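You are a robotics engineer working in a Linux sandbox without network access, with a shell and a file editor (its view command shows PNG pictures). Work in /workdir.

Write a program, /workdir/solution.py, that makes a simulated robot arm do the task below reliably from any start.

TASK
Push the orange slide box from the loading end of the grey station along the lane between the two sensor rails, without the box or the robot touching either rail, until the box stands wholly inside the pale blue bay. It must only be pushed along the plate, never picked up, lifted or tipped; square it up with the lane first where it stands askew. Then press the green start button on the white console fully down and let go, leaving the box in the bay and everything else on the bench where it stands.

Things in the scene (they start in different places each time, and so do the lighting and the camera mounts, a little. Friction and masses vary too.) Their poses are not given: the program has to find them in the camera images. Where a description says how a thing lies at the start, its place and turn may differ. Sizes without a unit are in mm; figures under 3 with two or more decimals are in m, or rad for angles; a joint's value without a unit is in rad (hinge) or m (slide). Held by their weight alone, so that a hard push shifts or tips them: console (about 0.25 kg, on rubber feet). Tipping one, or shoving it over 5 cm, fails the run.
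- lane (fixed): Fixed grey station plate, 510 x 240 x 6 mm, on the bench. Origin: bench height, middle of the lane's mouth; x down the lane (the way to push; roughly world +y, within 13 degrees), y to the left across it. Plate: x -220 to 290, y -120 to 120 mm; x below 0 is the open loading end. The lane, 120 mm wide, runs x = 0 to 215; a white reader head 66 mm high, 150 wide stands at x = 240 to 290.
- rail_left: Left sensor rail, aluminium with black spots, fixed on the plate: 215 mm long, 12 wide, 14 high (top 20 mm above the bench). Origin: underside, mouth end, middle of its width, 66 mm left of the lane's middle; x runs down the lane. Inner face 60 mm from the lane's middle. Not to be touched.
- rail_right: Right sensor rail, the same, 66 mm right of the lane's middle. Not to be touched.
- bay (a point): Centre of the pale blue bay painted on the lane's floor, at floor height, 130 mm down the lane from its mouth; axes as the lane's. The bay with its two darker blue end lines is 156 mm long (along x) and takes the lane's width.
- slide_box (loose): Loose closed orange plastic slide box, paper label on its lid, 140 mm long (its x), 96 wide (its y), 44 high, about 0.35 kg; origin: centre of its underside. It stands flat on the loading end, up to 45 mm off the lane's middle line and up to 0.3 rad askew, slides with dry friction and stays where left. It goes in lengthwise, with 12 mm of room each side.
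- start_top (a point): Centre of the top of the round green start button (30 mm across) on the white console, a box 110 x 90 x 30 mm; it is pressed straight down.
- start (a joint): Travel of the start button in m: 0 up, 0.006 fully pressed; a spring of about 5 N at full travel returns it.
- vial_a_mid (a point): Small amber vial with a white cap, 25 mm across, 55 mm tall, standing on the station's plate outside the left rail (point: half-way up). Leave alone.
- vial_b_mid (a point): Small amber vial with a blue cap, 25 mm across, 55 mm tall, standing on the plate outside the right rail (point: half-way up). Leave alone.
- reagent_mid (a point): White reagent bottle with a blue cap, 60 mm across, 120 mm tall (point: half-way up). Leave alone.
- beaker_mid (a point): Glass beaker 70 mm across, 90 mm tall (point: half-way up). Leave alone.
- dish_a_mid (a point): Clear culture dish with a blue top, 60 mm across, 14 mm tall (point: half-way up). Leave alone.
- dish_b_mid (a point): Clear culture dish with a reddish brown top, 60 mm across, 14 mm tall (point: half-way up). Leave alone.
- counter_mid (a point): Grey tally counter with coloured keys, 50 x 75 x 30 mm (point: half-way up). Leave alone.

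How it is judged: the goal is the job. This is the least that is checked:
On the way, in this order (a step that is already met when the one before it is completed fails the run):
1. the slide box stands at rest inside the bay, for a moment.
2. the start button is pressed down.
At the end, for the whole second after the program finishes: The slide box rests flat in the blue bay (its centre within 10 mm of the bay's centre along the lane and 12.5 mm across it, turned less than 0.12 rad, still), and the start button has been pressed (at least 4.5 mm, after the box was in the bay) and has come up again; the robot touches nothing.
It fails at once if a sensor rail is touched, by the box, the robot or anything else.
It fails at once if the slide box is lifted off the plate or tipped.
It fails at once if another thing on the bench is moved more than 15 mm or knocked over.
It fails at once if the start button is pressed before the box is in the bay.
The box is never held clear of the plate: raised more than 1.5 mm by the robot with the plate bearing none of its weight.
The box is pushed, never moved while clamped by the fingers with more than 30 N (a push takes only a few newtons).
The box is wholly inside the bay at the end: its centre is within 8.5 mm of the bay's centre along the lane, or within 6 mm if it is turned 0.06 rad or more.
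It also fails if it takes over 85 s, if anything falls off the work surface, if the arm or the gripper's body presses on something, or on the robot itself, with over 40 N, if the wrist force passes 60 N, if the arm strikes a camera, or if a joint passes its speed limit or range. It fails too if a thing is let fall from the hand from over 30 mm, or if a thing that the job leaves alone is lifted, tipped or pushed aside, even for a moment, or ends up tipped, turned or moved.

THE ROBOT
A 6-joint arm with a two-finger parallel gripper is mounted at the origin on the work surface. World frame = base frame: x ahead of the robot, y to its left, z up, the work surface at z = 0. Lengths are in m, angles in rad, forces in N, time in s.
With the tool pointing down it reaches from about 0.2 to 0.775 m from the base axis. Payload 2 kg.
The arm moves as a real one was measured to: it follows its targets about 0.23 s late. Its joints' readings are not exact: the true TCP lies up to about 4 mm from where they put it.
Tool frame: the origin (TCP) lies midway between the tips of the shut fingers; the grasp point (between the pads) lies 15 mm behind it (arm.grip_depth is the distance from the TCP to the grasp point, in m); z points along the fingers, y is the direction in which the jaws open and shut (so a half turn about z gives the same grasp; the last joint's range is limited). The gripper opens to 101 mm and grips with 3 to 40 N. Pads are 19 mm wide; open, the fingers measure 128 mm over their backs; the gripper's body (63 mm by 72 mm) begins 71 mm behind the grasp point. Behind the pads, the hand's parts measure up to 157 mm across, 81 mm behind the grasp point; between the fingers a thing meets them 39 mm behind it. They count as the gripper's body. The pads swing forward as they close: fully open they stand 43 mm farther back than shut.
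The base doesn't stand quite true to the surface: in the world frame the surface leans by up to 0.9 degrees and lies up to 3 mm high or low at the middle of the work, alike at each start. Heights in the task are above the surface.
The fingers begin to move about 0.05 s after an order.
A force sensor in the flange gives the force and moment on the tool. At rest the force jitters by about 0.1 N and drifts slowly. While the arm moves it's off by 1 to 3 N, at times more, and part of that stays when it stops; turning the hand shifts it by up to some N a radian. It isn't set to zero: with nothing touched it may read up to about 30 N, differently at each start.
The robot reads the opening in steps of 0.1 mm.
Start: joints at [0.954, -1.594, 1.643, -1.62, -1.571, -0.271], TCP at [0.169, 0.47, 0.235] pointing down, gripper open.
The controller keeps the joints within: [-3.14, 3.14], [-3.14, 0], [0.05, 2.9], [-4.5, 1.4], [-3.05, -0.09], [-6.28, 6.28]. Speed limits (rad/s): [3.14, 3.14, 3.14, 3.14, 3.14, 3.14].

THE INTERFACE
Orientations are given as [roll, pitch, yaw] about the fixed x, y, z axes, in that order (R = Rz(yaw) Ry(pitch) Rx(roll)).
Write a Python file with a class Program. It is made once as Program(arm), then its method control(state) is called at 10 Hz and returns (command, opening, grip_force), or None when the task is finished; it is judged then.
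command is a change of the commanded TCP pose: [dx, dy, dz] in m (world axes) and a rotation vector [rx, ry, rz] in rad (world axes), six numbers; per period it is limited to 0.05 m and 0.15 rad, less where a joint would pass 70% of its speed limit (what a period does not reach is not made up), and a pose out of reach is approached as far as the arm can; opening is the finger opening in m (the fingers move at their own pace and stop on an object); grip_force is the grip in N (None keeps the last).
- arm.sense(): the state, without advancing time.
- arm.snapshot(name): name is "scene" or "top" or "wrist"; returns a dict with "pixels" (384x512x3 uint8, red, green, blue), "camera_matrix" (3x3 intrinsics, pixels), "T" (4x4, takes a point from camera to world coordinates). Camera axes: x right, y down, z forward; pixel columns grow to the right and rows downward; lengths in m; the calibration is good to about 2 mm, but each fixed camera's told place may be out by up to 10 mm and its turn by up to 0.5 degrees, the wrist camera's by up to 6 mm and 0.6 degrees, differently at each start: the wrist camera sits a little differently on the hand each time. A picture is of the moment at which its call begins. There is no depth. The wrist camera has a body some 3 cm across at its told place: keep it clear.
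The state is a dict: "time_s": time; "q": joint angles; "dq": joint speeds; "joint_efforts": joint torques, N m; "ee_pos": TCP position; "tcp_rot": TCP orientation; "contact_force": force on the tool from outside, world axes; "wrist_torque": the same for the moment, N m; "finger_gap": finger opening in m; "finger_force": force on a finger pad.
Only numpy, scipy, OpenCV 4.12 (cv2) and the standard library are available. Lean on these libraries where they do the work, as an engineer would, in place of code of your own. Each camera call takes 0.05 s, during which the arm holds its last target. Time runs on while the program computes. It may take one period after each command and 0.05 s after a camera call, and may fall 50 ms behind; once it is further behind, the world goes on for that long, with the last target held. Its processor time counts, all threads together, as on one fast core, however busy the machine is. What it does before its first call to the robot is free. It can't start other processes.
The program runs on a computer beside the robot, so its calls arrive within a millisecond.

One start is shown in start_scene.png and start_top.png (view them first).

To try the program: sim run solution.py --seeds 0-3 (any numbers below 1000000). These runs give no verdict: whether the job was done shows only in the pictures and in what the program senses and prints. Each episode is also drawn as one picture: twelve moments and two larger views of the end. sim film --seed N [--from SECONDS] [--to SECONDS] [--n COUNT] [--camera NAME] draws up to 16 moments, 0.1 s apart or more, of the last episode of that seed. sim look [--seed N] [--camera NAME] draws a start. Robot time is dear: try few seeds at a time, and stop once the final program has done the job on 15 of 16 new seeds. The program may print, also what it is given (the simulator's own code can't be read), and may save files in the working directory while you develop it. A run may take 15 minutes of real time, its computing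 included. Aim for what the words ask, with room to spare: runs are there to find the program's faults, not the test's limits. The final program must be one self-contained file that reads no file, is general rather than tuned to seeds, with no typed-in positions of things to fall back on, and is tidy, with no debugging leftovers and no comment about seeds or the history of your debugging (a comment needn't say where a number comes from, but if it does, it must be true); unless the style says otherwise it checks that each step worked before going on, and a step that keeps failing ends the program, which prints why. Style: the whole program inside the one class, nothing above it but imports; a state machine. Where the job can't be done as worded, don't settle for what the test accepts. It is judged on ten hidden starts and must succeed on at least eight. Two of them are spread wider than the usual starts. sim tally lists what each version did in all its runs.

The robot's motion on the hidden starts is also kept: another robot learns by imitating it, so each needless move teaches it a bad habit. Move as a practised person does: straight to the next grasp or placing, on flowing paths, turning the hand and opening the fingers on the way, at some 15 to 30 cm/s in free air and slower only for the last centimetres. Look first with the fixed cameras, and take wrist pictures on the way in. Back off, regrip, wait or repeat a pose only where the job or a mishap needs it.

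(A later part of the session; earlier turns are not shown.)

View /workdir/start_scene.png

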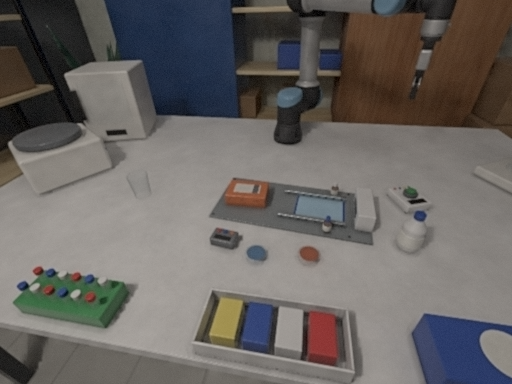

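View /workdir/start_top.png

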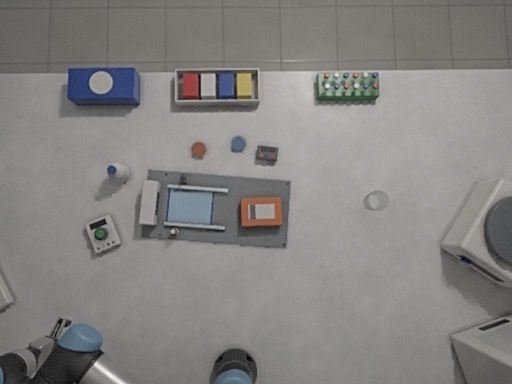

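```bash
cd /workdir; cat > solution.py <<'E'
import cv2
import numpy as np
from scipy.optimize import approx_fprime
from scipy.spatial.transform import Rotation


class Program:
    """Pushes the slide box down the lane into the bay, then presses the start button.

    The box is never gripped. The edges of the two parted fingers bear on one of its
    faces, so that it moves and turns with the hand. A box too far out of line to be
    steered from behind is first pushed from the side.

    States: survey -> approach -> push (-> approach -> push) -> to_button -> press -> release

    One Kalman filter holds the poses of the lane, the box and the button and the errors
    of the camera mounts. It is fed with the edges of these things, found in the pictures.

    A hand pose is (x, y, height of the fingertips, yaw, opening), in the world frame.
    A box pose is (x, y, yaw), in the lane's frame.
    """

    # The station, in the lane's frame.
    PLATE_TOP = 0.006
    BOX_TOP = 0.050
    BUTTON_TOP = 0.044
    HALF_LENGTH, HALF_WIDTH = 0.070, 0.048
    HALF_LANE = 0.060
    BAY_X = 0.130
    BAY_TOLERANCE = (0.005, 0.008, 0.05)

    # The hand.
    HALF_PAD = 0.0095
    OPEN_TIPS = np.array([[0.007, -0.0583, -0.043], [0.007, 0.0583, -0.043]])   # tool frame
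    GRIP_FORCE = 15.0

    # Pushing. A face is named by the quarter turns from the box's x axis to the push on it.
    LEFT, REAR, RIGHT = -1, 0, 1
    PUSH_HEIGHT = 0.033         # of the fingertips: over the rails, under the lid
    SIDE_OPENING, REAR_OPENING = 0.090, 0.070
    STANDOFF = 0.020
    SIDE_TURN_RADIUS = 0.140    # tightest arc asked of a side push
    GYRATION_SQ = 0.006         # friction moment over friction force, per unit of curvature
    MAX_DRAG = 0.4              # sideways over forward travel that finger friction can give
    MOUTH_MARGIN = 0.004        # the box is to be square this far before the mouth
    MIN_RAIL_GAP = 0.004
    MAX_PUSHES = 5

    # Moving and pressing.
    PERIOD, CAMERA_TIME = 0.1, 0.05
    MAX_STEP, MAX_TURN = 0.045, 0.14
    TRAVEL_SPEED, LANE_SPEED, STEER_SPEED = 0.28, 0.11, 0.05
    TRAVEL_ACCEL, PUSH_ACCEL = 0.5, 0.15
    METRES_PER_RAD = 0.3        # what a turn of the hand counts as along a path
    TRAVEL_HEIGHT = 0.145       # of the fingertips: over the tallest thing near the station
    PRESS_FORCE = 8.5           # more than the spring gives, so the button is on its stop
    BUTTON_TRAVEL = 0.006
    STATE_TIMEOUT = 15.0

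    # The filter's state. A rigid pose is (x, y, z, lean about x, lean about y, yaw).
    LANE, BOX, BUTTON = slice(0, 6), slice(6, 9), slice(9, 12)
    MOUNT = {"wrist": slice(12, 18), "top": slice(18, 24)}
    PRIOR_SIGMA = np.r_[0.05, 0.05, 0.003, 0.01, 0.01, 0.1, 0.02, 0.02, 0.1, 0.02, 0.02, 0.001,
                        [0.003] * 3, [0.005] * 3, [0.006] * 3, [0.005] * 3]

    def __init__(self, arm):
        self.arm = arm
        self.shapes = self.make_shapes()
        self.x = np.zeros(len(self.PRIOR_SIGMA))
        self.cov = np.diag(self.PRIOR_SIGMA ** 2)
        self.seen = {}              # when the wrist camera last made out each thing
        self.sensed = None
        self.hand = None            # measured hand pose
        self.command = None         # commanded hand pose
        self.target = None          # hand pose that the current state asks for
        self.last_view = None       # hand pose at the last wrist picture
        self.dt = self.PERIOD
        self.speed = 0.0
        self.pushes = 0
        self.presses = 0
        self.state, self.entered = self.survey, 0.0

    def control(self, state):
        self.read_hand(state)
        self.dt = self.PERIOD
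        if self.now - self.entered > self.STATE_TIMEOUT:
            self.fail("it took too long")
        else:
            self.state()
        if self.state is None:
            return None
        return self.step_to_target()

    # ------------------------------------------------------------------ states

    def enter(self, state):
        self.state, self.entered = state, self.now

    def fail(self, why):
        print(f"Stopped in state '{self.state.__name__}': {why}.")
        self.state = None

    def survey(self):
        """Find everything from above, and the wrist camera's place from the fingertips."""
        problem = self.locate_from_top(self.arm.snapshot("top"))
        if problem is None:
            self.calibrate_wrist(self.arm.snapshot("wrist"))
            self.begin_approach(None)
        elif self.now - self.entered > 1.0:
            self.fail(problem)

    def begin_approach(self, last_face):
        self.pushes += 1
        if self.pushes > self.MAX_PUSHES:
            return self.fail("the box does not follow the pushes")
        self.face = self.choose_face()
        if last_face is not None and abs(self.face - last_face) == 1:
            path = self.path_round_box(last_face)
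        else:
            path = self.path_down_to_box(last_face is not None)
        self.begin_path(path, self.box_in_world()[:3])
        self.enter(self.approach)

    def approach(self):
        """Bring the fingers up to the chosen face, watching the box on the way in."""
        if np.linalg.norm(self.hand[:2] - self.box_in_world()[:2]) < 0.25:
            self.look()
        box = self.box_in_world()
        if self.command[2] < box[2] + self.BOX_TOP + 0.03 and not self.sees("box", 1.5):
            return self.fail("the wrist camera does not find the box")
        if self.follow_path(box[:3], self.STEER_SPEED):
            self.begin_push()

    def begin_push(self):
        if self.face == self.REAR:
            self.goal = np.array([self.BAY_X, 0.0, 0.0])
        else:
            self.goal = self.plan_side_push(self.face)[1]
        self.push_start = self.x[self.BOX].copy()
        self.reach = self.extent(self.face) + self.HALF_PAD     # from the hand to the box's centre
        self.enter(self.push)

    def push(self):
        """Push the box to its goal under the wrist camera's eye."""
        self.predict_push()
        self.look()
        box = self.x[self.BOX]
        ahead, aside, skew = self.box_from_hand()
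        if np.linalg.norm(box[:2] - self.push_start[:2]) > 0.004 and abs(skew) < 0.02:
            self.reach += 0.5 * (ahead - self.reach)
        if not self.sees("box", 0.5):
            return self.fail("the wrist camera has lost the box")
        if np.linalg.norm(self.sensed["contact_force"] - self.free_force) > 20.0:
            return self.fail("the box is blocked")
        if self.face == self.REAR and self.rail_gap(self.box_at_command()) < self.MIN_RAIL_GAP:
            if box[0] + self.HALF_LENGTH > 0.0:
                return self.fail("the box is too close to a rail")
            return self.begin_approach(self.face)

        if self.steer() > 0.0005 or np.linalg.norm(self.command[:2] - self.hand[:2]) > 0.001:
            return
        if self.face != self.REAR:
            self.begin_approach(self.face)
        elif self.box_in_bay():
            self.begin_path(self.path_to_button(), self.button_in_world())
            self.enter(self.to_button)
        else:
            self.fail("the box did not end up square in the bay")

    def to_button(self):
        """Fly to the button, checking the box once more in passing over it."""
        self.look()
        if not self.follow_path(self.button_in_world(), 0.01):
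            return
        if not self.box_in_bay():
            self.fail("the box is not in the bay")
        elif not self.sees("button", 3.0):
            self.fail("the wrist camera does not find the button")
        else:
            self.enter(self.press)

    def press(self):
        """Press straight down, creeping over the end of the travel until the stop is felt."""
        top = self.button_in_world()[2]
        force = self.sensed["contact_force"][2] - self.free_force[2]
        left = self.command[2] - (top - self.BUTTON_TRAVEL)
        if force < self.PRESS_FORCE and left > -0.006:
            self.target[2] -= np.clip(4.0 * left, 0.003, 0.025) * self.dt
            return
        self.presses += 1
        self.pressed = force >= self.PRESS_FORCE and top - self.hand[2] > self.BUTTON_TRAVEL / 2
        self.begin_path(np.array([self.command, self.command + [0, 0, 0.045, 0, 0]]), self.button_in_world())
        self.enter(self.release)
        self.release()

    def release(self):
        """Lift off the button; press once more if it did not go down."""
        if not self.pressed:
            self.look()
        button = self.button_in_world()
        if not self.follow_path(button, 0.0) or self.hand[2] < button[2] + 0.02:
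            return
        if self.pressed:
            x, y, yaw = self.x[self.BOX]
            print(f"Done: button pressed; the box is {1000 * (x - self.BAY_X):+.1f} mm along and "
                  f"{1000 * y:+.1f} mm across from the bay's centre, turned {yaw:+.3f} rad.")
            self.state = None
        elif self.presses < 2:
            self.enter(self.press)
        else:
            self.fail("the button does not go fully down")

    # ----------------------------------------------------------------- pushing

    def extent(self, face):
        """How far the box reaches from its centre towards a hand at this face or between faces."""
        angle = face * np.pi / 2
        return self.HALF_LENGTH * abs(np.cos(angle)) + self.HALF_WIDTH * abs(np.sin(angle))

    def run_up(self, box):
        """Forward travel left in which to square the box up."""
        return -box[0] - self.HALF_LENGTH - self.MOUTH_MARGIN

    def steering_load(self, box):
        """Share of the fingers' leverage or friction needed to square the box up from behind."""
        run = max(self.run_up(box), 0.005)
        curvature, drag = -box[2] / run, -box[1] / run - box[2] / 2
        lever = self.GYRATION_SQ * curvature + self.HALF_LENGTH * drag
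        return np.hypot(lever / (self.REAR_OPENING / 2), drag / self.MAX_DRAG)

    def plan_side_push(self, face):
        """The steering load and box pose left by the best push on this side."""
        x, y, yaw = self.x[self.BOX]
        ends = []
        for length in np.arange(0.003, 0.090, 0.0005):
            turn = -np.sign(yaw) * min(abs(yaw), length / self.SIDE_TURN_RADIUS)
            dx, dy = self.turn([length, 0.0], yaw + turn / 2 + face * np.pi / 2)
            ends.append(np.array([x + dx, y + dy, yaw + turn]))
        best = min(ends, key=self.steering_load)
        return self.steering_load(best), best

    def choose_face(self):
        if self.steering_load(self.x[self.BOX]) < (0.6 if self.pushes == 1 else 1.1):
            return self.REAR
        return min((self.LEFT, self.RIGHT), key=lambda face: self.plan_side_push(face)[0])

    def box_from_hand(self):
        """The box's centre ahead of and beside the hand, and its face's angle to the fingers."""
        box = self.box_in_world()
        ahead, aside = self.turn(box[:2] - self.hand[:2], -self.hand[3])
        return ahead, aside, box[3] + self.face * np.pi / 2 - self.hand[3]

    def slack(self):
        """Distance from the fingers, at the commanded pose, to the box's face."""
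        ahead = self.turn(self.box_in_world()[:2] - self.command[:2], -self.command[3])[0]
        return max(ahead - self.reach, 0.0)

    def box_at_command(self):
        """The box pose to expect once the arm has caught up with its command."""
        if self.slack() > 0.0:
            return self.x[self.BOX].copy()
        centre = self.command[:2] + self.turn([self.reach, self.box_from_hand()[1]], self.command[3])
        lane_yaw = self.x[self.LANE][5]
        shift = self.turn(centre - self.box_in_world()[:2], -lane_yaw)
        return np.r_[self.x[self.BOX][:2] + shift, self.command[3] - self.face * np.pi / 2 - lane_yaw]

    def steer(self):
        """Advance the target along the arc that takes the box to its goal; returns the way left."""
        box, slack = self.box_at_command(), self.slack()
        error = self.goal - box
        if self.face == self.REAR:
            left = error[0]
            run = max(self.run_up(box), np.clip(-self.run_up(box), 0.012, 0.050))
            drag = np.clip(error[1] / run + error[2] / 2, -self.MAX_DRAG, self.MAX_DRAG)
            top_speed = self.LANE_SPEED if self.run_up(box) < 0.0 else self.STEER_SPEED
        else:
            left = self.face * error[1]
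            run, drag, top_speed = max(left, 0.002), 0.0, self.STEER_SPEED
        lever = self.command[4] / 2 * np.array([-1.0, 1.0])
        curvature = np.clip(error[2] / run, *(lever - self.extent(self.face) * drag) / self.GYRATION_SQ)

        left = max(left + slack, 0.0)
        step = self.advance(left, top_speed, self.PUSH_ACCEL, 0.0)
        pushed = max(step - slack, 0.0)
        turn = curvature * pushed
        to_centre, yaw = [self.reach, self.box_from_hand()[1]], self.command[3]
        centre = self.command[:2] + self.turn(to_centre, yaw) + self.turn([step, drag * pushed], yaw + turn / 2)
        self.target[:2] = centre - self.turn(to_centre, yaw + turn)
        self.target[3] = yaw + turn
        sag = self.bench_height(self.target[:2]) + self.PUSH_HEIGHT - self.command[2]
        self.target[2] += np.clip(sag, -0.02 * step, 0.02 * step)
        return left

    def rail_gap(self, box):
        """Least room between a rail and the part of the box that is in or at the lane's mouth."""
        along = np.linspace(-self.HALF_LENGTH, self.HALF_LENGTH, 29)
        sides = box[:2] + self.turn([(a, s * self.HALF_WIDTH) for a in along for s in (-1, 1)], box[2])
        return self.HALF_LANE - np.abs(sides[sides[:, 0] > -0.008, 1]).max(initial=0.0)

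    def box_in_bay(self):
        return np.all(np.abs(self.x[self.BOX] - [self.BAY_X, 0.0, 0.0]) < self.BAY_TOLERANCE)

    # ------------------------------------------------------------------- paths

    def pose_at_box(self, face, gap):
        """Hand pose with the fingers a gap away from the box, at a face or between two."""
        box = self.box_in_world()
        yaw = box[3] + face * np.pi / 2
        place = box[:2] - self.turn([self.extent(face) + self.HALF_PAD + gap, 0.0], yaw)
        opening = self.REAR_OPENING + abs(face) * (self.SIDE_OPENING - self.REAR_OPENING)
        return np.r_[place, self.bench_height(place) + self.PUSH_HEIGHT, yaw, opening]

    def path_round_box(self, last_face):
        """Swing round a corner of the box, from the face just pushed to the next."""
        share = np.linspace(0.0, 1.0, 61)
        faces = last_face + (self.face - last_face) * self.ease(share, 0.04, 0.96)
        gaps = np.interp(share, [0.0, 0.15, 0.85, 1.0], [0.0, 0.014, 0.014, 0.005])
        return np.array([self.command] + [self.pose_at_box(f, g) for f, g in zip(faces[2:], gaps[2:])])

    def path_down_to_box(self, from_box):
        end, outside = self.pose_at_box(self.face, 0.005), self.pose_at_box(self.face, self.STANDOFF)
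        above = np.r_[outside[:2], self.bench_height(outside[:2]) + self.TRAVEL_HEIGHT]
        start = self.lift_from_box() if from_box else [self.command[:3]]
        return self.rounded_path(start + [above, outside[:3], end[:3]], end[3:], 0.05 if from_box else 0.0)

    def path_to_button(self):
        button = self.button_in_world()
        above = np.r_[button[:2], self.bench_height(button[:2]) + self.TRAVEL_HEIGHT]
        return self.rounded_path(self.lift_from_box() + [above, button + [0, 0, 0.003]],
                                 [self.command[3], 0.0], 0.08)

    def lift_from_box(self):
        """Corners of a path that draws the fingers off the box's face as they rise."""
        back = self.command[:2] - self.turn([0.012, 0.0], self.command[3])
        return [self.command[:3], np.r_[back, self.command[2] + 0.004],
                np.r_[back, self.bench_height(back) + self.TRAVEL_HEIGHT]]

    def rounded_path(self, corners, yaw_and_opening, delay):
        """Hand poses along a polyline with rounded corners; yaw and opening change on the way."""
        u = np.linspace(0.0, 1.0, 15)[:, None]
        points = [corners[0]]
        for before, corner, after in zip(corners, corners[1:], corners[2:]):
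            a, b = [leg * min(0.5, 0.12 / np.linalg.norm(leg)) for leg in (before - corner, after - corner)]
            points += [*np.linspace(points[-1], corner + a, 15), *(corner + a * (1 - u) ** 2 + b * u ** 2)]
        points = np.array(points + [corners[-1]])
        length = np.r_[0.0, np.cumsum(np.linalg.norm(np.diff(points, axis=0), axis=1))]
        share = self.ease(length, delay, length[-1] - 0.06)[:, None]
        return np.c_[points, self.command[3:] + share * (yaw_and_opening - self.command[3:])]

    def begin_path(self, poses, anchor):
        """Start on a path that shifts with its anchor, the point it was planned towards."""
        steps = np.diff(poses, axis=0)
        lengths = np.maximum(np.linalg.norm(steps[:, :3], axis=1), self.METRES_PER_RAD * np.abs(steps[:, 3]))
        self.path, self.stations = poses, np.r_[0.0, np.cumsum(lengths)]
        self.anchor, self.shift = anchor, np.zeros(3)
        self.travelled = self.speed = 0.0

    def follow_path(self, anchor, end_speed):
        """Advance the target along the path; returns whether it is at the end."""
        left = self.stations[-1] - self.travelled
        top_speed = min(self.TRAVEL_SPEED, self.STEER_SPEED + 2.5 * left)
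        step = self.advance(left, top_speed, self.TRAVEL_ACCEL, end_speed)
        self.travelled += step
        self.shift += 0.6 * (anchor - self.anchor - self.shift)
        self.target = np.array([np.interp(self.travelled, self.stations, column) for column in self.path.T])
        self.target[:3] += self.shift
        self.free_force += 0.4 * (self.sensed["contact_force"] - self.free_force)
        return step >= left

    def advance(self, left, top_speed, accel, end_speed):
        """Length of the next step, speeding up and braking evenly."""
        change = accel * self.dt
        braking = np.sqrt(end_speed ** 2 + 2 * accel * left + change ** 2 / 4) - change / 2
        self.speed = min(top_speed, self.speed + change, max(braking, end_speed))
        return min(self.speed * self.dt, left)

    # ----------------------------------------------------------------- the arm

    @staticmethod
    def tip_rise(opening):
        """How far the fingertips, swinging on their links, stand behind the TCP."""
        link, offset = 0.055, 0.003
        return np.sqrt(link ** 2 - offset ** 2) - np.sqrt(link ** 2 - (opening / 2 + offset) ** 2)

    def read_hand(self, state):
        self.sensed, self.now = state, state["time_s"]
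        (x, y, z), yaw, opening = state["ee_pos"], state["tcp_rot"][2], state["finger_gap"]
        self.hand = np.array([x, y, z + self.tip_rise(opening), yaw, opening])
        if self.command is None:
            self.command, self.target, self.last_view = self.hand.copy(), self.hand.copy(), self.hand.copy()
            self.free_force = np.array(state["contact_force"])      # the reading with nothing touched
        self.hand[3] = np.unwrap([self.command[3], yaw])[1]

    def step_to_target(self):
        step = self.target - self.command
        step /= max(1.0, np.linalg.norm(step[:3]) / self.MAX_STEP, abs(step[3]) / self.MAX_TURN)
        rise = self.tip_rise(self.command[4] + step[4]) - self.tip_rise(self.command[4])
        self.command = self.command + step
        return [step[0], step[1], step[2] - rise, 0.0, 0.0, step[3]], max(self.command[4], 0.0), self.GRIP_FORCE

    # ---------------------------------------------------------------- geometry

    @staticmethod
    def ease(value, start, end):
        u = np.clip((value - start) / (end - start), 0.0, 1.0)
        return u * u * (3 - 2 * u)

    @staticmethod
    def turn(vectors, angle):
        c, s = np.cos(angle), np.sin(angle)
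        return np.asarray(vectors) @ np.array([[c, s], [-s, c]])

    @staticmethod
    def matrix(pose):
        result = np.eye(4)
        lean, yaw = np.array([pose[3], pose[4], 0.0]), np.array([0.0, 0.0, pose[5]])
        result[:3, :3] = cv2.Rodrigues(lean)[0] @ cv2.Rodrigues(yaw)[0]
        result[:3, 3] = pose[:3]
        return result

    @staticmethod
    def transform(matrix, points):
        return np.asarray(points) @ matrix[:3, :3].T + matrix[:3, 3]

    def tool_matrix(self):
        result = np.eye(4)
        result[:3, :3] = Rotation.from_euler("xyz", self.sensed["tcp_rot"]).as_matrix()
        result[:3, 3] = self.sensed["ee_pos"]
        return result

    def to_world(self, x, points, on_box):
        """World places, under the filter state x, of points in the lane's or the box's frame."""
        points, box = np.array(points, float), x[self.BOX]
        on_box = np.broadcast_to(on_box, len(points))
        points[on_box, :2] = box[:2] + self.turn(points[on_box, :2], box[2])
        return self.transform(self.matrix(x[self.LANE]), points)

    def box_in_world(self):
        """The point of the bench under the box's centre, and the box's yaw."""
        return np.r_[self.to_world(self.x, [[0, 0, 0]], True)[0], self.x[self.LANE][5] + self.x[self.BOX][2]]

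    def button_in_world(self):
        return self.to_world(self.x, [self.x[self.BUTTON]], False)[0]

    def bench_height(self, place):
        x, y, z, lean_x, lean_y, _ = self.x[self.LANE]
        return z + lean_x * (place[1] - y) - lean_y * (place[0] - x)

    def project(self, x, camera, shot, world):
        """Pixels of world points, and the pixels to a metre there."""
        pose = shot["T"] @ self.matrix(x[self.MOUNT[camera]])
        rays = (world - pose[:3, 3]) @ pose[:3, :3] @ shot["camera_matrix"].T
        depth = np.maximum(rays[:, 2], 0.01)
        return rays[:, :2] / depth[:, None], shot["camera_matrix"][0, 0] / depth

    # -------------------------------------------------------------- first look

    def locate_from_top(self, shot):
        """Start the filter from coloured patches, then fit their edges; returns what went wrong."""
        maps = self.colour_maps(shot, np.median(shot["pixels"][::4, ::4], axis=(0, 1)))
        bay = self.find_patch(shot, maps["orange"] < -0.12, self.PLATE_TOP, (0.156, 0.120))
        box = self.find_patch(shot, maps["orange"] > 0.25, self.BOX_TOP, (0.140, 0.096))
        green = cv2.morphologyEx(np.uint8(maps["green"] > 0.15), cv2.MORPH_CLOSE, np.ones((9, 9)))
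        button = self.find_patch(shot, green, self.BUTTON_TOP, (0.030, 0.030))
        for name, patch in (("bay", bay), ("box", box), ("button", button)):
            if patch is None:
                return f"the top camera does not find the {name}"

        bearing = np.arctan2(bay[1] - box[1], bay[0] - box[0])
        yaw = np.unwrap([bearing, bay[2]], period=np.pi)[1]
        mouth = bay[:2] - self.turn([self.BAY_X, 0.0], yaw)
        self.x, self.cov = np.zeros_like(self.x), np.diag(self.PRIOR_SIGMA ** 2)
        self.x[self.LANE] = *mouth, 0.0, 0.0, 0.0, yaw
        self.x[self.BOX] = *self.turn(box[:2] - mouth, -yaw), np.unwrap([0.0, box[2] - yaw], period=np.pi)[1]
        self.x[self.BUTTON] = *self.turn(button[:2] - mouth, -yaw), self.BUTTON_TOP
        if not {"box", "rail"} <= self.fit_edges("top", shot):
            return "the box and the rails do not fit the top camera's picture"
        return None

    @staticmethod
    def find_patch(shot, mask, height, size):
        """Centre and long direction of the patch in the mask that best has the given size."""
        origin, to_ray = shot["T"][:3, 3], shot["T"][:3, :3] @ np.linalg.inv(shot["camera_matrix"])
        best, least = None, 0.4
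        for contour in cv2.findContours(np.uint8(mask), cv2.RETR_EXTERNAL, cv2.CHAIN_APPROX_SIMPLE)[0]:
            rays = np.c_[contour[:, 0], np.ones(len(contour))] @ to_ray.T
            outline = (origin + rays * (height - origin[2]) / rays[:, 2:])[:, :2]
            centre, sides, degrees = cv2.minAreaRect(np.float32(1000 * outline))
            misfit = np.abs(np.sort(sides)[::-1] / 1000 / size - 1).max()
            if misfit < least:
                direction = np.radians(degrees + (90 if sides[0] < sides[1] else 0))
                best, least = np.r_[np.array(centre) / 1000, direction], misfit
        return best

    def calibrate_wrist(self, shot):
        """Correct the wrist camera's mount by where the dark tips of the open fingers appear."""
        tips = self.transform(self.tool_matrix(), self.OPEN_TIPS)
        red = cv2.GaussianBlur(np.float32(shot["pixels"][..., 0]), (0, 0), 1.0)
        found = []
        for u, v in np.int32(self.project(self.x, "wrist", shot, tips)[0] - [45, 30]):
            window = red[v:v + 66, u:u + 90]
            dark = window < (np.percentile(window, 3) + np.median(window[:8])) / 2
            _, labels, stats, _ = cv2.connectedComponentsWithStats(np.uint8(dark))
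            rows, columns = np.nonzero(labels == 1 + stats[1:, cv2.CC_STAT_AREA].argmax())
            end = rows < rows.min() + 8
            found += [u + columns[end].mean(), v + rows[end].mean()]
        if abs(found[1] - found[3]) < 6:        # otherwise something dark lies behind one tip
            self.x, self.cov, _ = self.correct(
                self.x, self.cov, lambda x: self.project(x, "wrist", shot, tips)[0].ravel() - found,
                np.ones(4), np.ones(4))

    # ---------------------------------------------------------------- tracking

    def make_shapes(self):
        """Convex shapes whose outlines are tracked: name, corners, colour, sample spacing, accuracy."""
        def block(xs, ys, zs):
            return np.array([(x, y, z) for x in xs for y in ys for z in zs])

        both, bevel = np.array([-1.0, 1.0]), 0.0005
        box = block(both * (self.HALF_LENGTH - bevel), both * (self.HALF_WIDTH - bevel),
                    (self.PLATE_TOP + bevel, self.BOX_TOP - bevel))
        button = np.array([(0.015 * np.cos(a), 0.015 * np.sin(a), z)
                           for a in np.arange(20) * np.pi / 10 for z in (-0.001, -0.008)])
        plate = block((-0.220, 0.290), both * 0.120, (0.0, self.PLATE_TOP))
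        shapes = [("box", box, "orange", 0.006, 0.0004), ("button", button, "green", 0.005, 0.0005),
                  ("plate", plate, "dark", 0.012, 0.001)]
        for side in both:
            rail = block((0.0, 0.215), side * np.array([0.060, 0.072]), (0.020,))
            line = block(self.BAY_X + side * np.array([0.072, 0.078]), both * 0.050, (self.PLATE_TOP,))
            shapes += [("rail", rail, "bright", 0.007, 0.0005), ("end line", line, "dark", 0.013, 0.0004)]
        return shapes

    @staticmethod
    def colour_maps(shot, white=(1.0, 1.0, 1.0)):
        """Pictures that are high on things of each colour, scaled to a like contrast."""
        image = cv2.GaussianBlur(np.float32(shot["pixels"]), (0, 0), 0.8)
        r, g, b = [plane * float(np.mean(white) / level) for plane, level in zip(cv2.split(image), white)]
        total, bright = r + g + b + 60.0, cv2.log(r + 40.0)
        return {"orange": 2 * (r - b) / total, "green": (4 * g - 2 * r - 2 * b) / total,
                "bright": bright, "dark": -bright}

    def sees(self, name, within):
        return self.now - self.seen.get(name, -np.inf) <= within

    def look(self):
        """Take a wrist picture and update the filter with it."""
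        shot = self.arm.snapshot("wrist")
        self.dt += self.CAMERA_TIME
        # The arm's own error changes as it moves, which looks like a drift of the lane.
        moved = np.linalg.norm(self.hand[:3] - self.last_view[:3]) + 0.1 * abs(self.hand[3] - self.last_view[3])
        self.cov[self.LANE, self.LANE] += moved * np.diag(np.r_[[0.003] * 3, [0.004] * 3] ** 2)
        self.last_view = self.hand
        self.seen.update(dict.fromkeys(self.fit_edges("wrist", shot), self.now))

    def predict_push(self):
        """Move the box's estimate out of the way of the fingers, and widen its uncertainty."""
        ahead, _, skew = self.box_from_hand()
        if ahead < self.reach:
            shove = self.turn([self.reach - ahead, 0.0], self.hand[3] - self.x[self.LANE][5])
            self.x[self.BOX] += *shove, np.clip(-skew, -0.03, 0.03)
        self.cov[self.BOX, self.BOX] += np.diag([0.002, 0.002, 0.02]) ** 2

    def fit_edges(self, camera, shot):
        """Update the filter with the outlines in a picture; returns the names of those that fit."""
        maps = self.colour_maps(shot)
        prior, prior_cov, fitted = self.x, self.cov, set()
        for _ in range(2):
            found = [self.find_edges(camera, shot, maps, *shape) for shape in self.shapes]
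            found = [edges for edges in found if edges is not None]
            if not found:
                break
            names, points, normals, pixels, sigma, weight = map(np.concatenate, zip(*found))
            place = self.placer(camera, shot, names, points)
            self.x, self.cov, good = self.correct(
                prior, prior_cov, lambda x: np.sum((place(x)[0] - pixels) * normals, axis=1), sigma, weight)
            fitted = {name for name in set(names) if np.sum(good & (names == name)) >= 8}
        return fitted

    def placer(self, camera, shot, names, points):
        """A function of the filter state: the named things' points as pixels, scales and world places."""
        on_box, on_button = np.asarray(names) == "box", np.reshape(np.asarray(names) == "button", (-1, 1))

        def place(x):
            world = self.to_world(x, points + on_button * x[self.BUTTON], on_box)
            return *self.project(x, camera, shot, world), world
        return place

    def find_edges(self, camera, shot, maps, name, corners, colour, spacing, accuracy):
        """Search across a shape's expected outline for the places where its colour ends."""
        points, normals, sides = self.outline(camera, shot, name, corners, spacing)
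        if len(points) < 3:
            return None
        place = self.placer(camera, shot, name, points)
        pixels, scale, _ = place(self.x)
        slope = approx_fprime(self.x, lambda x: np.sum(place(x)[0] * normals, axis=1), 1e-6)
        spread = np.sqrt(np.sum(slope @ self.cov * slope, axis=1))
        radius = np.minimum(3 * spread + 4, 50 if camera == "wrist" else 3)

        offsets = np.arange(-int(radius.max()) - 2, int(radius.max()) + 3)
        grid = np.float32(pixels[:, None] + normals[:, None] * offsets[:, None])
        profiles = cv2.remap(maps[colour], grid, None, cv2.INTER_LINEAR, borderMode=cv2.BORDER_REPLICATE)
        fall = -np.gradient(profiles, axis=1)
        peak = np.argmax(np.where(np.abs(offsets) <= radius[:, None], fall, -np.inf), axis=1)
        before, at, after = [fall[np.arange(len(peak)), peak + k] for k in (-1, 0, 1)]
        subpixel = (after - before) / np.maximum(2 * (2 * at - before - after), 1e-9)
        edges = pixels + normals * (offsets[peak] + subpixel)[:, None]

        good = (at > 0.025) & (at >= before) & (at >= after) & self.in_view(camera, shot, name, edges)
        if camera == "wrist" and colour in ("bright", "dark"):
            good &= spread / scale < 0.003      # grey edges look alike, so a wide search would mix them up
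        if good.sum() < 3:
            return None
        # The errors along one straight edge are shared, so it counts as two samples at most.
        weight = np.minimum(1.0, 2.0 / np.bincount(sides[good])[sides[good]])
        sigma = np.hypot(0.4, accuracy * scale[good])
        return np.full(good.sum(), name), points[good], normals[good], edges[good], sigma, weight

    def outline(self, camera, shot, name, corners, spacing):
        """Visible points on a shape's outline, their outward normals in the picture, and their sides."""
        pixels = self.placer(camera, shot, name, corners)(self.x)[0]
        start = cv2.convexHull(np.float32(pixels), returnPoints=False).ravel()
        end = np.roll(start, -1)
        counts = np.int32(np.round(np.linalg.norm(corners[end] - corners[start], axis=1) / spacing))
        sides = np.repeat(np.arange(len(counts)), counts)
        share = np.array([(k + 0.5) / count for count in counts for k in range(count)])
        points = corners[start][sides] + (corners[end] - corners[start])[sides] * share[:, None]
        normals = self.turn(pixels[end] - pixels[start], -np.pi / 2)[sides]
        normals /= np.linalg.norm(normals, axis=1, keepdims=True)

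        pixels, _, world = self.placer(camera, shot, name, points)(self.x)
        visible = self.in_view(camera, shot, name, pixels)
        if camera == "wrist":
            ahead = self.turn(world[:, :2] - self.hand[:2], -self.hand[3])[:, 0]
            tip = self.transform(self.tool_matrix(), [[0.013, 0.0, -self.tip_rise(self.hand[4])]])
            past_fingers = pixels[:, 1] < self.project(self.x, camera, shot, tip)[0][0, 1]
            visible &= past_fingers | ((ahead > 0.0) & (world[:, 2] > self.hand[2]))
        return points[visible], normals[visible], sides[visible]

    def in_view(self, camera, shot, name, pixels):
        """Which pixels lie inside the picture and are not covered by the box."""
        height, width = shot["pixels"].shape[:2]
        visible = np.all((pixels > 3) & (pixels < [width - 4, height - 4]), axis=1)
        if name != "box":
            box = cv2.convexHull(np.float32(self.placer(camera, shot, *self.shapes[0][:2])(self.x)[0]))
            visible[visible] = [cv2.pointPolygonTest(box, tuple(pixel), True) < -4 for pixel in pixels[visible]]
        return visible

    def correct(self, prior, prior_cov, misfit, sigma, weight):
        """Kalman update that discounts outliers; returns state, covariance and which samples fit."""
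        slope = approx_fprime(self.x, misfit, 1e-6)
        at_prior = misfit(self.x) + slope @ (prior - self.x)
        information = np.linalg.inv(prior_cov)
        residual = misfit(self.x)
        for leniency in (30, 10, 5, 3, 2, 2, 2):
            trust = weight / sigma ** 2 / (1 + (residual / (leniency * sigma)) ** 2) ** 2
            cov = np.linalg.inv(information + slope.T * trust @ slope)
            change = -cov @ (slope.T @ (trust * at_prior))
            residual = at_prior + slope @ change
        return prior + change, cov, np.abs(residual) < 3 * sigma
E
cat > replay.py <<'E'
import pickle,glob,cv2,numpy as np,time,sys
from solution import Program
np.set_printoptions(precision=1,suppress=True,linewidth=200)
def draw(P,cam,shot,k=2):
    im=cv2.resize(shot['pixels'][...,::-1],None,fx=k,fy=k,interpolation=cv2.INTER_CUBIC);maps=P.colour_maps(shot);res={}
    for sh in P.shapes:
        pts,_,_=P.outline(cam,shot,sh[0],sh[1],sh[3])
        for p in P.placer(cam,shot,sh[0],pts)(P.x)[0]: cv2.circle(im,tuple(np.int32((p+.5)*k)),2,(0,0,255),-1)
        e=P.find_edges(cam,shot,maps,*sh)
        if e is None: continue
        for p in e[3]: cv2.circle(im,tuple(np.int32((p+.5)*k)),1,(0,255,0),-1)
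        px,sc,_=P.placer(cam,shot,sh[0],e[1])(P.x); r=((e[3]-px)*e[2]).sum(1)/sc*1000
        res[sh[0][:4]+str(len(res))]='%d:%.1f/%.1f'%(len(r),np.median(r),np.median(abs(r)))
    return im,res
if __name__=='__main__':
    log,pics=pickle.load(open(glob.glob('data/e_*')[0],'rb'))
    class A:
        def snapshot(s,n): return s.p
    a=A();P=Program(a);P.PRIOR_SIGMA[11]=.005;P.read_hand(pics[0]['st']);t=time.process_time();print(P.locate_from_top(pics[0]),time.process_time()-t);print(P.x*1000)
    im,r=draw(P,'top',pics[0],4);print(r);ims=[im[450:450+768,250:250+1024]]
    P.calibrate_wrist(pics[2]);print(P.x*1000)
    for i,p in enumerate(pics):
        if i<10 or p['name']!='wrist':continue
        a.p=p;P.read_hand(p['st']);t=time.process_time();P.look();t=time.process_time()-t
        im,r=draw(P,'wrist',p);print(i,'%.3f'%t,P.x[:18]*1000,*[k+'='+v for k,v in r.items()])
        if i==40: print('bench',P.bench_height(P.hand[:2]))
        if i in(17,23,31,52,60):ims.append(im)
    print(P.button_in_world()*1000)
    cv2.imwrite('v.png',np.vstack([np.hstack(ims[i:i+2]) for i in range(0,6,2)]))
E
OMP_NUM_THREADS=1 OPENBLAS_NUM_THREADS=1 python3 replay.py
```

View /workdir/v.png

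```text
None 0.09641625900000006
[ 510.3  -68.7    1.9   -2.1    0.6 1348.3 -113.8   34.7  155.9  521.8  147.6   43.7    0.     0.     0.     0.     0.     0.    -0.     0.7    7.7   -0.    -0.6    0.1]
{'box0': '92:3.5/3.5', 'butt1': '22:-0.1/0.2', 'plat2': '112:1.7/1.8', 'rail3': '66:-0.1/0.3', 'end 4': '16:1.5/3.7', 'rail5': '66:-0.4/0.5', 'end 6': '11:-2.8/3.1'}
[ 510.3  -68.7    1.9   -2.1    0.6 1348.3 -113.8   34.7  155.9  521.8  147.6   43.7   -2.    -2.6    0.4    1.2   -0.2    4.4   -0.     0.7    7.7   -0.    -0.6    0.1]
10 0.016 [ 510.3  -68.7    1.9   -2.1    0.6 1348.3 -113.8   34.7  155.9  521.8  147.6   43.7   -2.    -2.6    0.4    1.2   -0.2    4.4]
11 0.015 [ 510.3  -68.7    1.9   -2.1    0.6 1348.3 -113.8   34.7  155.9  521.8  147.6   43.7   -2.    -2.6    0.4    1.2   -0.2    4.4]
12 0.010 [ 510.3  -68.7    1.9   -2.1    0.6 1348.3 -113.8   34.7  155.9  521.8  147.6   43.7   -2.    -2.6    0.4    1.2   -0.2    4.4]
13 0.041 [ 510.9  -63.5    2.4   -2.3   -0.6 1348.1 -113.8   33.7  153.9  521.8  148.2   43.7   -1.8   -2.6    0.5    1.    -0.8    5.1] box0=15:0.0/0.1 plat1=17:0.6/0.6
14 0.040 [ 509.9  -63.9    2.6   -2.7   -4.8 1348.5 -113.8   34.5  142.4  522.1  147.7   43.7   -1.6   -2.8    0.5   -0.3   -1.9    5.3] box0=25:0.1/0.1 plat1=20:-0.2/0.7
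15 0.041 [ 511.   -63.3    2.1    1.7   -7.9 1350.1 -114.    34.6  140.3  521.9  147.4   43.7   -1.9   -2.8    0.5   -0.5   -0.5    4.6] box0=34:0.0/0.1 plat1=24:-0.5/0.8
16 0.047 [ 512.   -62.5    4.5   -0.1   -9.3 1351.4 -114.8   34.8  140.4  522.3  147.4   43.7   -2.2   -3.     0.6   -1.8    1.     4.5] box0=38:0.0/0.1 plat1=18:-0.7/0.8
17 0.049 [ 513.   -63.1    4.6   -0.3   -8.3 1348.8 -114.7   35.2  142.7  522.3  147.5   43.7   -2.4   -3.     0.6   -2.     2.3    3.4] box0=40:0.1/0.1 plat1=18:-0.2/0.4 rail2=8:-0.6/0.6
18 0.046 [ 513.4  -63.4    4.6    0.    -7.6 1348.4 -114.7   35.4  143.2  522.3  147.4   43.7   -2.5   -3.     0.7   -2.1    2.8    3.2] box0=42:0.1/0.1 plat1=15:-0.2/0.4 rail2=10:-0.1/0.2
19 0.045 [ 513.5  -63.6    4.4   -0.    -7.1 1348.1 -114.7   35.5  143.7  522.3  147.4   43.7   -2.5   -3.     0.7   -1.9    2.9    3.2] box0=42:0.0/0.1 plat1=15:0.1/0.1 rail2=6:-0.2/0.2
20 0.042 [ 513.3  -64.1    4.     0.1   -6.6 1348.3 -114.7   35.5  143.7  522.3  147.4   43.7   -2.6   -3.     0.7   -2.     3.4    3.3] box0=42:-0.1/0.1 plat1=16:-0.1/0.2
21 0.040 [ 513.1  -64.6    3.4   -0.1   -5.4 1348.6 -114.7   35.5  143.4  522.3  147.4   43.7   -2.7   -3.     0.7   -2.1    3.9    3.5] box0=42:-0.1/0.2 plat1=15:-0.0/0.3
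22 0.041 [ 513.   -64.8    3.3   -0.3   -4.4 1348.8 -114.7   35.6  143.1  522.3  147.4   43.7   -2.7   -3.     0.7   -2.1    4.1    3.7] box0=37:-0.0/0.2 plat1=15:0.0/0.1
23 0.041 [ 513.   -64.9    3.3   -0.2   -3.7 1349.  -114.7   35.6  142.8  522.3  147.4   43.7   -2.7   -3.     0.6   -2.     4.2    3.7] box0=37:0.0/0.2 plat1=13:-0.0/0.2
24 0.041 [ 512.9  -64.8    3.2   -0.3   -2.7 1349.1 -114.7   35.6  142.4  522.3  147.4   43.7   -2.7   -3.     0.6   -1.8    4.1    3.7] box0=37:-0.0/0.2 plat1=5:0.3/0.3
25 0.040 [ 513.   -64.7    3.    -0.8   -1.7 1349.3 -114.8   35.7  142.1  522.4  147.4   43.7   -2.7   -3.     0.6   -1.6    4.1    3.8] box0=33:-0.1/0.3 plat1=7:0.3/0.3
26 0.040 [ 513.1  -64.6    2.9   -1.    -1.1 1349.5 -114.8   35.7  142.2  522.4  147.4   43.7   -2.8   -3.     0.6   -1.6    4.2    3.7] box0=30:-0.1/0.1 plat1=8:0.2/0.2
27 0.042 [ 513.2  -64.4    2.9   -1.2   -0.7 1349.7 -114.8   35.7  142.2  522.4  147.4   43.7   -2.8   -3.     0.6   -1.6    4.3    3.7] box0=25:-0.0/0.1 plat1=11:0.1/0.2
28 0.041 [ 513.2  -64.5    2.8   -1.2   -0.6 1349.9 -114.8   35.7  142.2  522.4  147.4   43.7   -2.8   -3.     0.6   -1.6    4.2    3.7] box0=17:0.0/0.1 plat1=9:-0.1/0.1
29 0.040 [ 513.1  -64.2    2.6   -1.4   -0.3 1350.2 -114.8   35.7  142.2  522.4  147.3   43.7   -2.8   -2.9    0.7   -1.6    4.3    3.7] box0=23:-0.0/0.1 plat1=8:-0.1/0.1
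30 0.048 [ 512.8  -63.7    2.4   -0.7    0.9 1350.6 -115.1   35.8  142.   522.5  147.4   43.8   -2.7   -3.     0.7   -2.3    4.     3.5] box0=32:0.0/0.1 plat1=10:-0.1/0.1
31 0.035 [ 512.7  -63.9    2.5   -1.3    1.1 1350.8 -115.    35.8  141.7  522.5  147.4   43.8   -2.8   -3.     0.7   -1.9    4.2    3.7] box0=36:0.0/0.1 plat1=9:-0.0/0.1
34 0.031 [ 512.7  -63.9    2.6   -1.6    1.  1350.9 -115.    35.8  141.7  522.5  147.4   43.8   -2.8   -2.9    0.7   -1.8    4.3    3.7] box0=33:0.0/0.1 plat1=11:-0.0/0.1
35 0.038 [ 512.8  -63.6    2.6   -1.9    0.8 1351.2 -115.    35.8  141.6  522.5  147.4   43.8   -2.8   -2.9    0.7   -1.6    4.3    3.6] box0=21:-0.0/0.1 plat1=3:-0.1/0.1
36 0.035 [ 512.9  -63.4    2.5   -1.5    1.4 1351.4 -115.2   35.8  141.3  522.6  147.4   43.8   -2.8   -2.9    0.7   -1.8    4.1    3.6] box0=9:0.1/0.1 plat1=4:-0.3/0.3
37 0.018 [ 512.9  -63.4    2.5   -1.5    1.4 1351.4 -115.2   35.8  141.3  522.6  147.4   43.8   -2.8   -2.9    0.7   -1.8    4.1    3.6]
38 0.017 [ 512.9  -63.4    2.5   -1.5    1.4 1351.4 -115.2   35.8  141.3  522.6  147.4   43.8   -2.8   -2.9    0.7   -1.8    4.1    3.6]
39 0.013 [ 512.9  -63.4    2.5   -1.5    1.4 1351.4 -115.2   35.8  141.3  522.6  147.4   43.8   -2.8   -2.9    0.7   -1.8    4.1    3.6]
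40 0.019 [ 512.9  -63.4    2.5   -1.5    1.4 1351.4 -115.2   35.8  141.3  522.6  147.4   43.8   -2.8   -2.9    0.7   -1.8    4.1    3.6]
bench 0.0030587652348935497
41 0.012 [ 512.9  -63.4    2.5   -1.5    1.4 1351.4 -115.2   35.8  141.3  522.6  147.4   43.8   -2.8   -2.9    0.7   -1.8    4.1    3.6]
42 0.016 [ 512.9  -63.4    2.5   -1.5    1.4 1351.4 -115.2   35.8  141.3  522.6  147.4   43.8   -2.8   -2.9    0.7   -1.8    4.1    3.6]
43 0.040 [ 512.8  -63.9    2.5   -1.4    1.6 1351.4 -115.2   35.8  141.2  522.6  147.4   43.8   -2.8   -3.     0.7   -2.1    4.1    3.6] box0=5:0.5/0.5
44 0.030 [ 512.8  -64.1    2.5   -1.4    1.6 1351.4 -115.2   35.8  141.3  522.6  147.4   43.8   -2.7   -3.     0.7   -2.1    4.1    3.6] box0=4:0.2/0.2
45 0.038 [ 512.8  -64.1    2.5   -1.4    1.6 1351.4 -115.2   35.8  141.3  522.6  147.4   43.8   -2.7   -3.     0.7   -2.1    4.1    3.6] box0=4:-0.0/0.3
46 0.038 [ 512.8  -64.1    2.5   -1.4    1.6 1351.4 -115.2   35.8  141.3  522.6  147.4   43.8   -2.7   -3.     0.7   -2.1    4.1    3.6] box0=4:-0.0/0.2
47 0.038 [ 512.8  -63.9    2.5   -1.4    1.5 1351.3 -115.2   35.8  141.3  522.6  147.4   43.8   -2.8   -2.9    0.7   -1.8    4.1    3.6] box0=5:-0.1/0.1
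48 0.024 [ 513.6  -63.5    3.7   -2.3    0.8 1351.5 -115.3   35.8  141.4  522.6  147.5   43.8   -2.7   -3.     0.7   -2.     3.6    3.4] plat0=10:0.4/0.7
49 0.036 [ 512.9  -63.2    4.8   -2.8   -0.5 1352.  -115.3   35.9  140.7  522.7  147.4   43.8   -2.7   -2.9    0.7   -1.4    3.5    3.3] box0=23:0.0/0.3 plat1=15:0.2/0.4
50 0.033 [ 512.5  -62.7    4.8   -2.4    0.  1352.8 -115.4   35.9  140.3  522.7  147.3   43.8   -2.7   -2.9    0.7   -1.5    3.6    3.1] box0=43:0.1/0.2 plat1=24:-0.2/0.3
51 0.041 [ 511.8  -62.6    4.4   -2.1    1.2 1353.9 -115.4   36.   139.9  522.7  147.3   43.8   -2.7   -3.     0.7   -2.     3.9    2.7] box0=64:0.2/0.3 plat1=26:-0.2/0.2
52 0.060 [ 510.9  -64.4    2.7   -4.6    3.6 1354.1 -115.2   36.1  139.6  522.8  147.1   43.8   -2.9   -3.     0.7   -2.4    5.     2.3] box0=27:0.5/0.6 plat1=23:0.2/0.2 rail2=36:0.2/0.4 rail3=29:0.2/0.4
53 0.052 [ 510.2  -64.7    1.9   -6.5    4.4 1355.3 -115.2   36.1  139.4  522.9  147.    43.8   -3.1   -3.1    0.7   -2.6    5.6    2. ] plat0=18:0.6/0.6 rail1=40:0.1/0.2 rail2=44:-0.0/0.1 end 3=16:-0.3/0.3
54 0.054 [ 509.6  -65.5    1.6   -6.     5.8 1356.7 -115.2   36.2  139.   522.8  146.9   43.8   -3.1   -3.1    0.7   -3.     5.8    1.6] plat0=31:-1.4/1.4 rail1=5:0.3/0.6 rail2=12:-0.2/0.3 end 3=16:-0.4/0.5
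55 0.033 [ 509.   -66.4    2.2   -4.2    7.1 1358.3 -115.1   36.3  138.6  522.8  146.8   43.8   -3.2   -3.1    0.7   -2.8    6.1    1.3] plat0=8:-1.2/1.2
56 0.035 [ 508.7  -66.7    2.2   -3.1    7.2 1359.4 -115.1   36.3  138.6  520.5  147.2   48.1   -3.1   -3.1    0.7   -3.     5.8    1.3] butt0=14:0.0/0.2
57 0.034 [ 508.5  -66.8    2.5   -2.4    7.7 1359.7 -115.1   36.3  138.5  520.4  147.1   48.9   -3.1   -3.1    0.7   -2.9    6.     1.2] butt0=22:0.1/0.2
58 0.031 [ 508.4  -66.8    2.6   -2.2    7.8 1360.  -115.1   36.3  138.4  520.4  147.1   49.    -3.2   -3.1    0.7   -2.9    6.     1.2] butt0=22:0.0/0.2
59 0.031 [ 508.4  -67.     2.6   -2.1    7.9 1359.9 -115.1   36.3  138.4  520.4  147.1   48.9   -3.2   -3.1    0.7   -3.     6.1    1.2] butt0=22:-0.0/0.1
60 0.026 [ 508.5  -67.2    2.6   -2.2    7.9 1359.9 -115.1   36.3  138.4  520.4  147.1   48.8   -3.2   -3.1    0.7   -3.     6.1    1.2] butt0=17:-0.1/0.2
61 0.033 [ 508.5  -67.4    2.5   -2.6    7.8 1359.9 -115.1   36.3  138.4  520.4  147.1   48.8   -3.2   -3.1    0.7   -3.1    6.1    1.2] butt0=11:-0.1/0.2
[474.  472.4  50.1]
```

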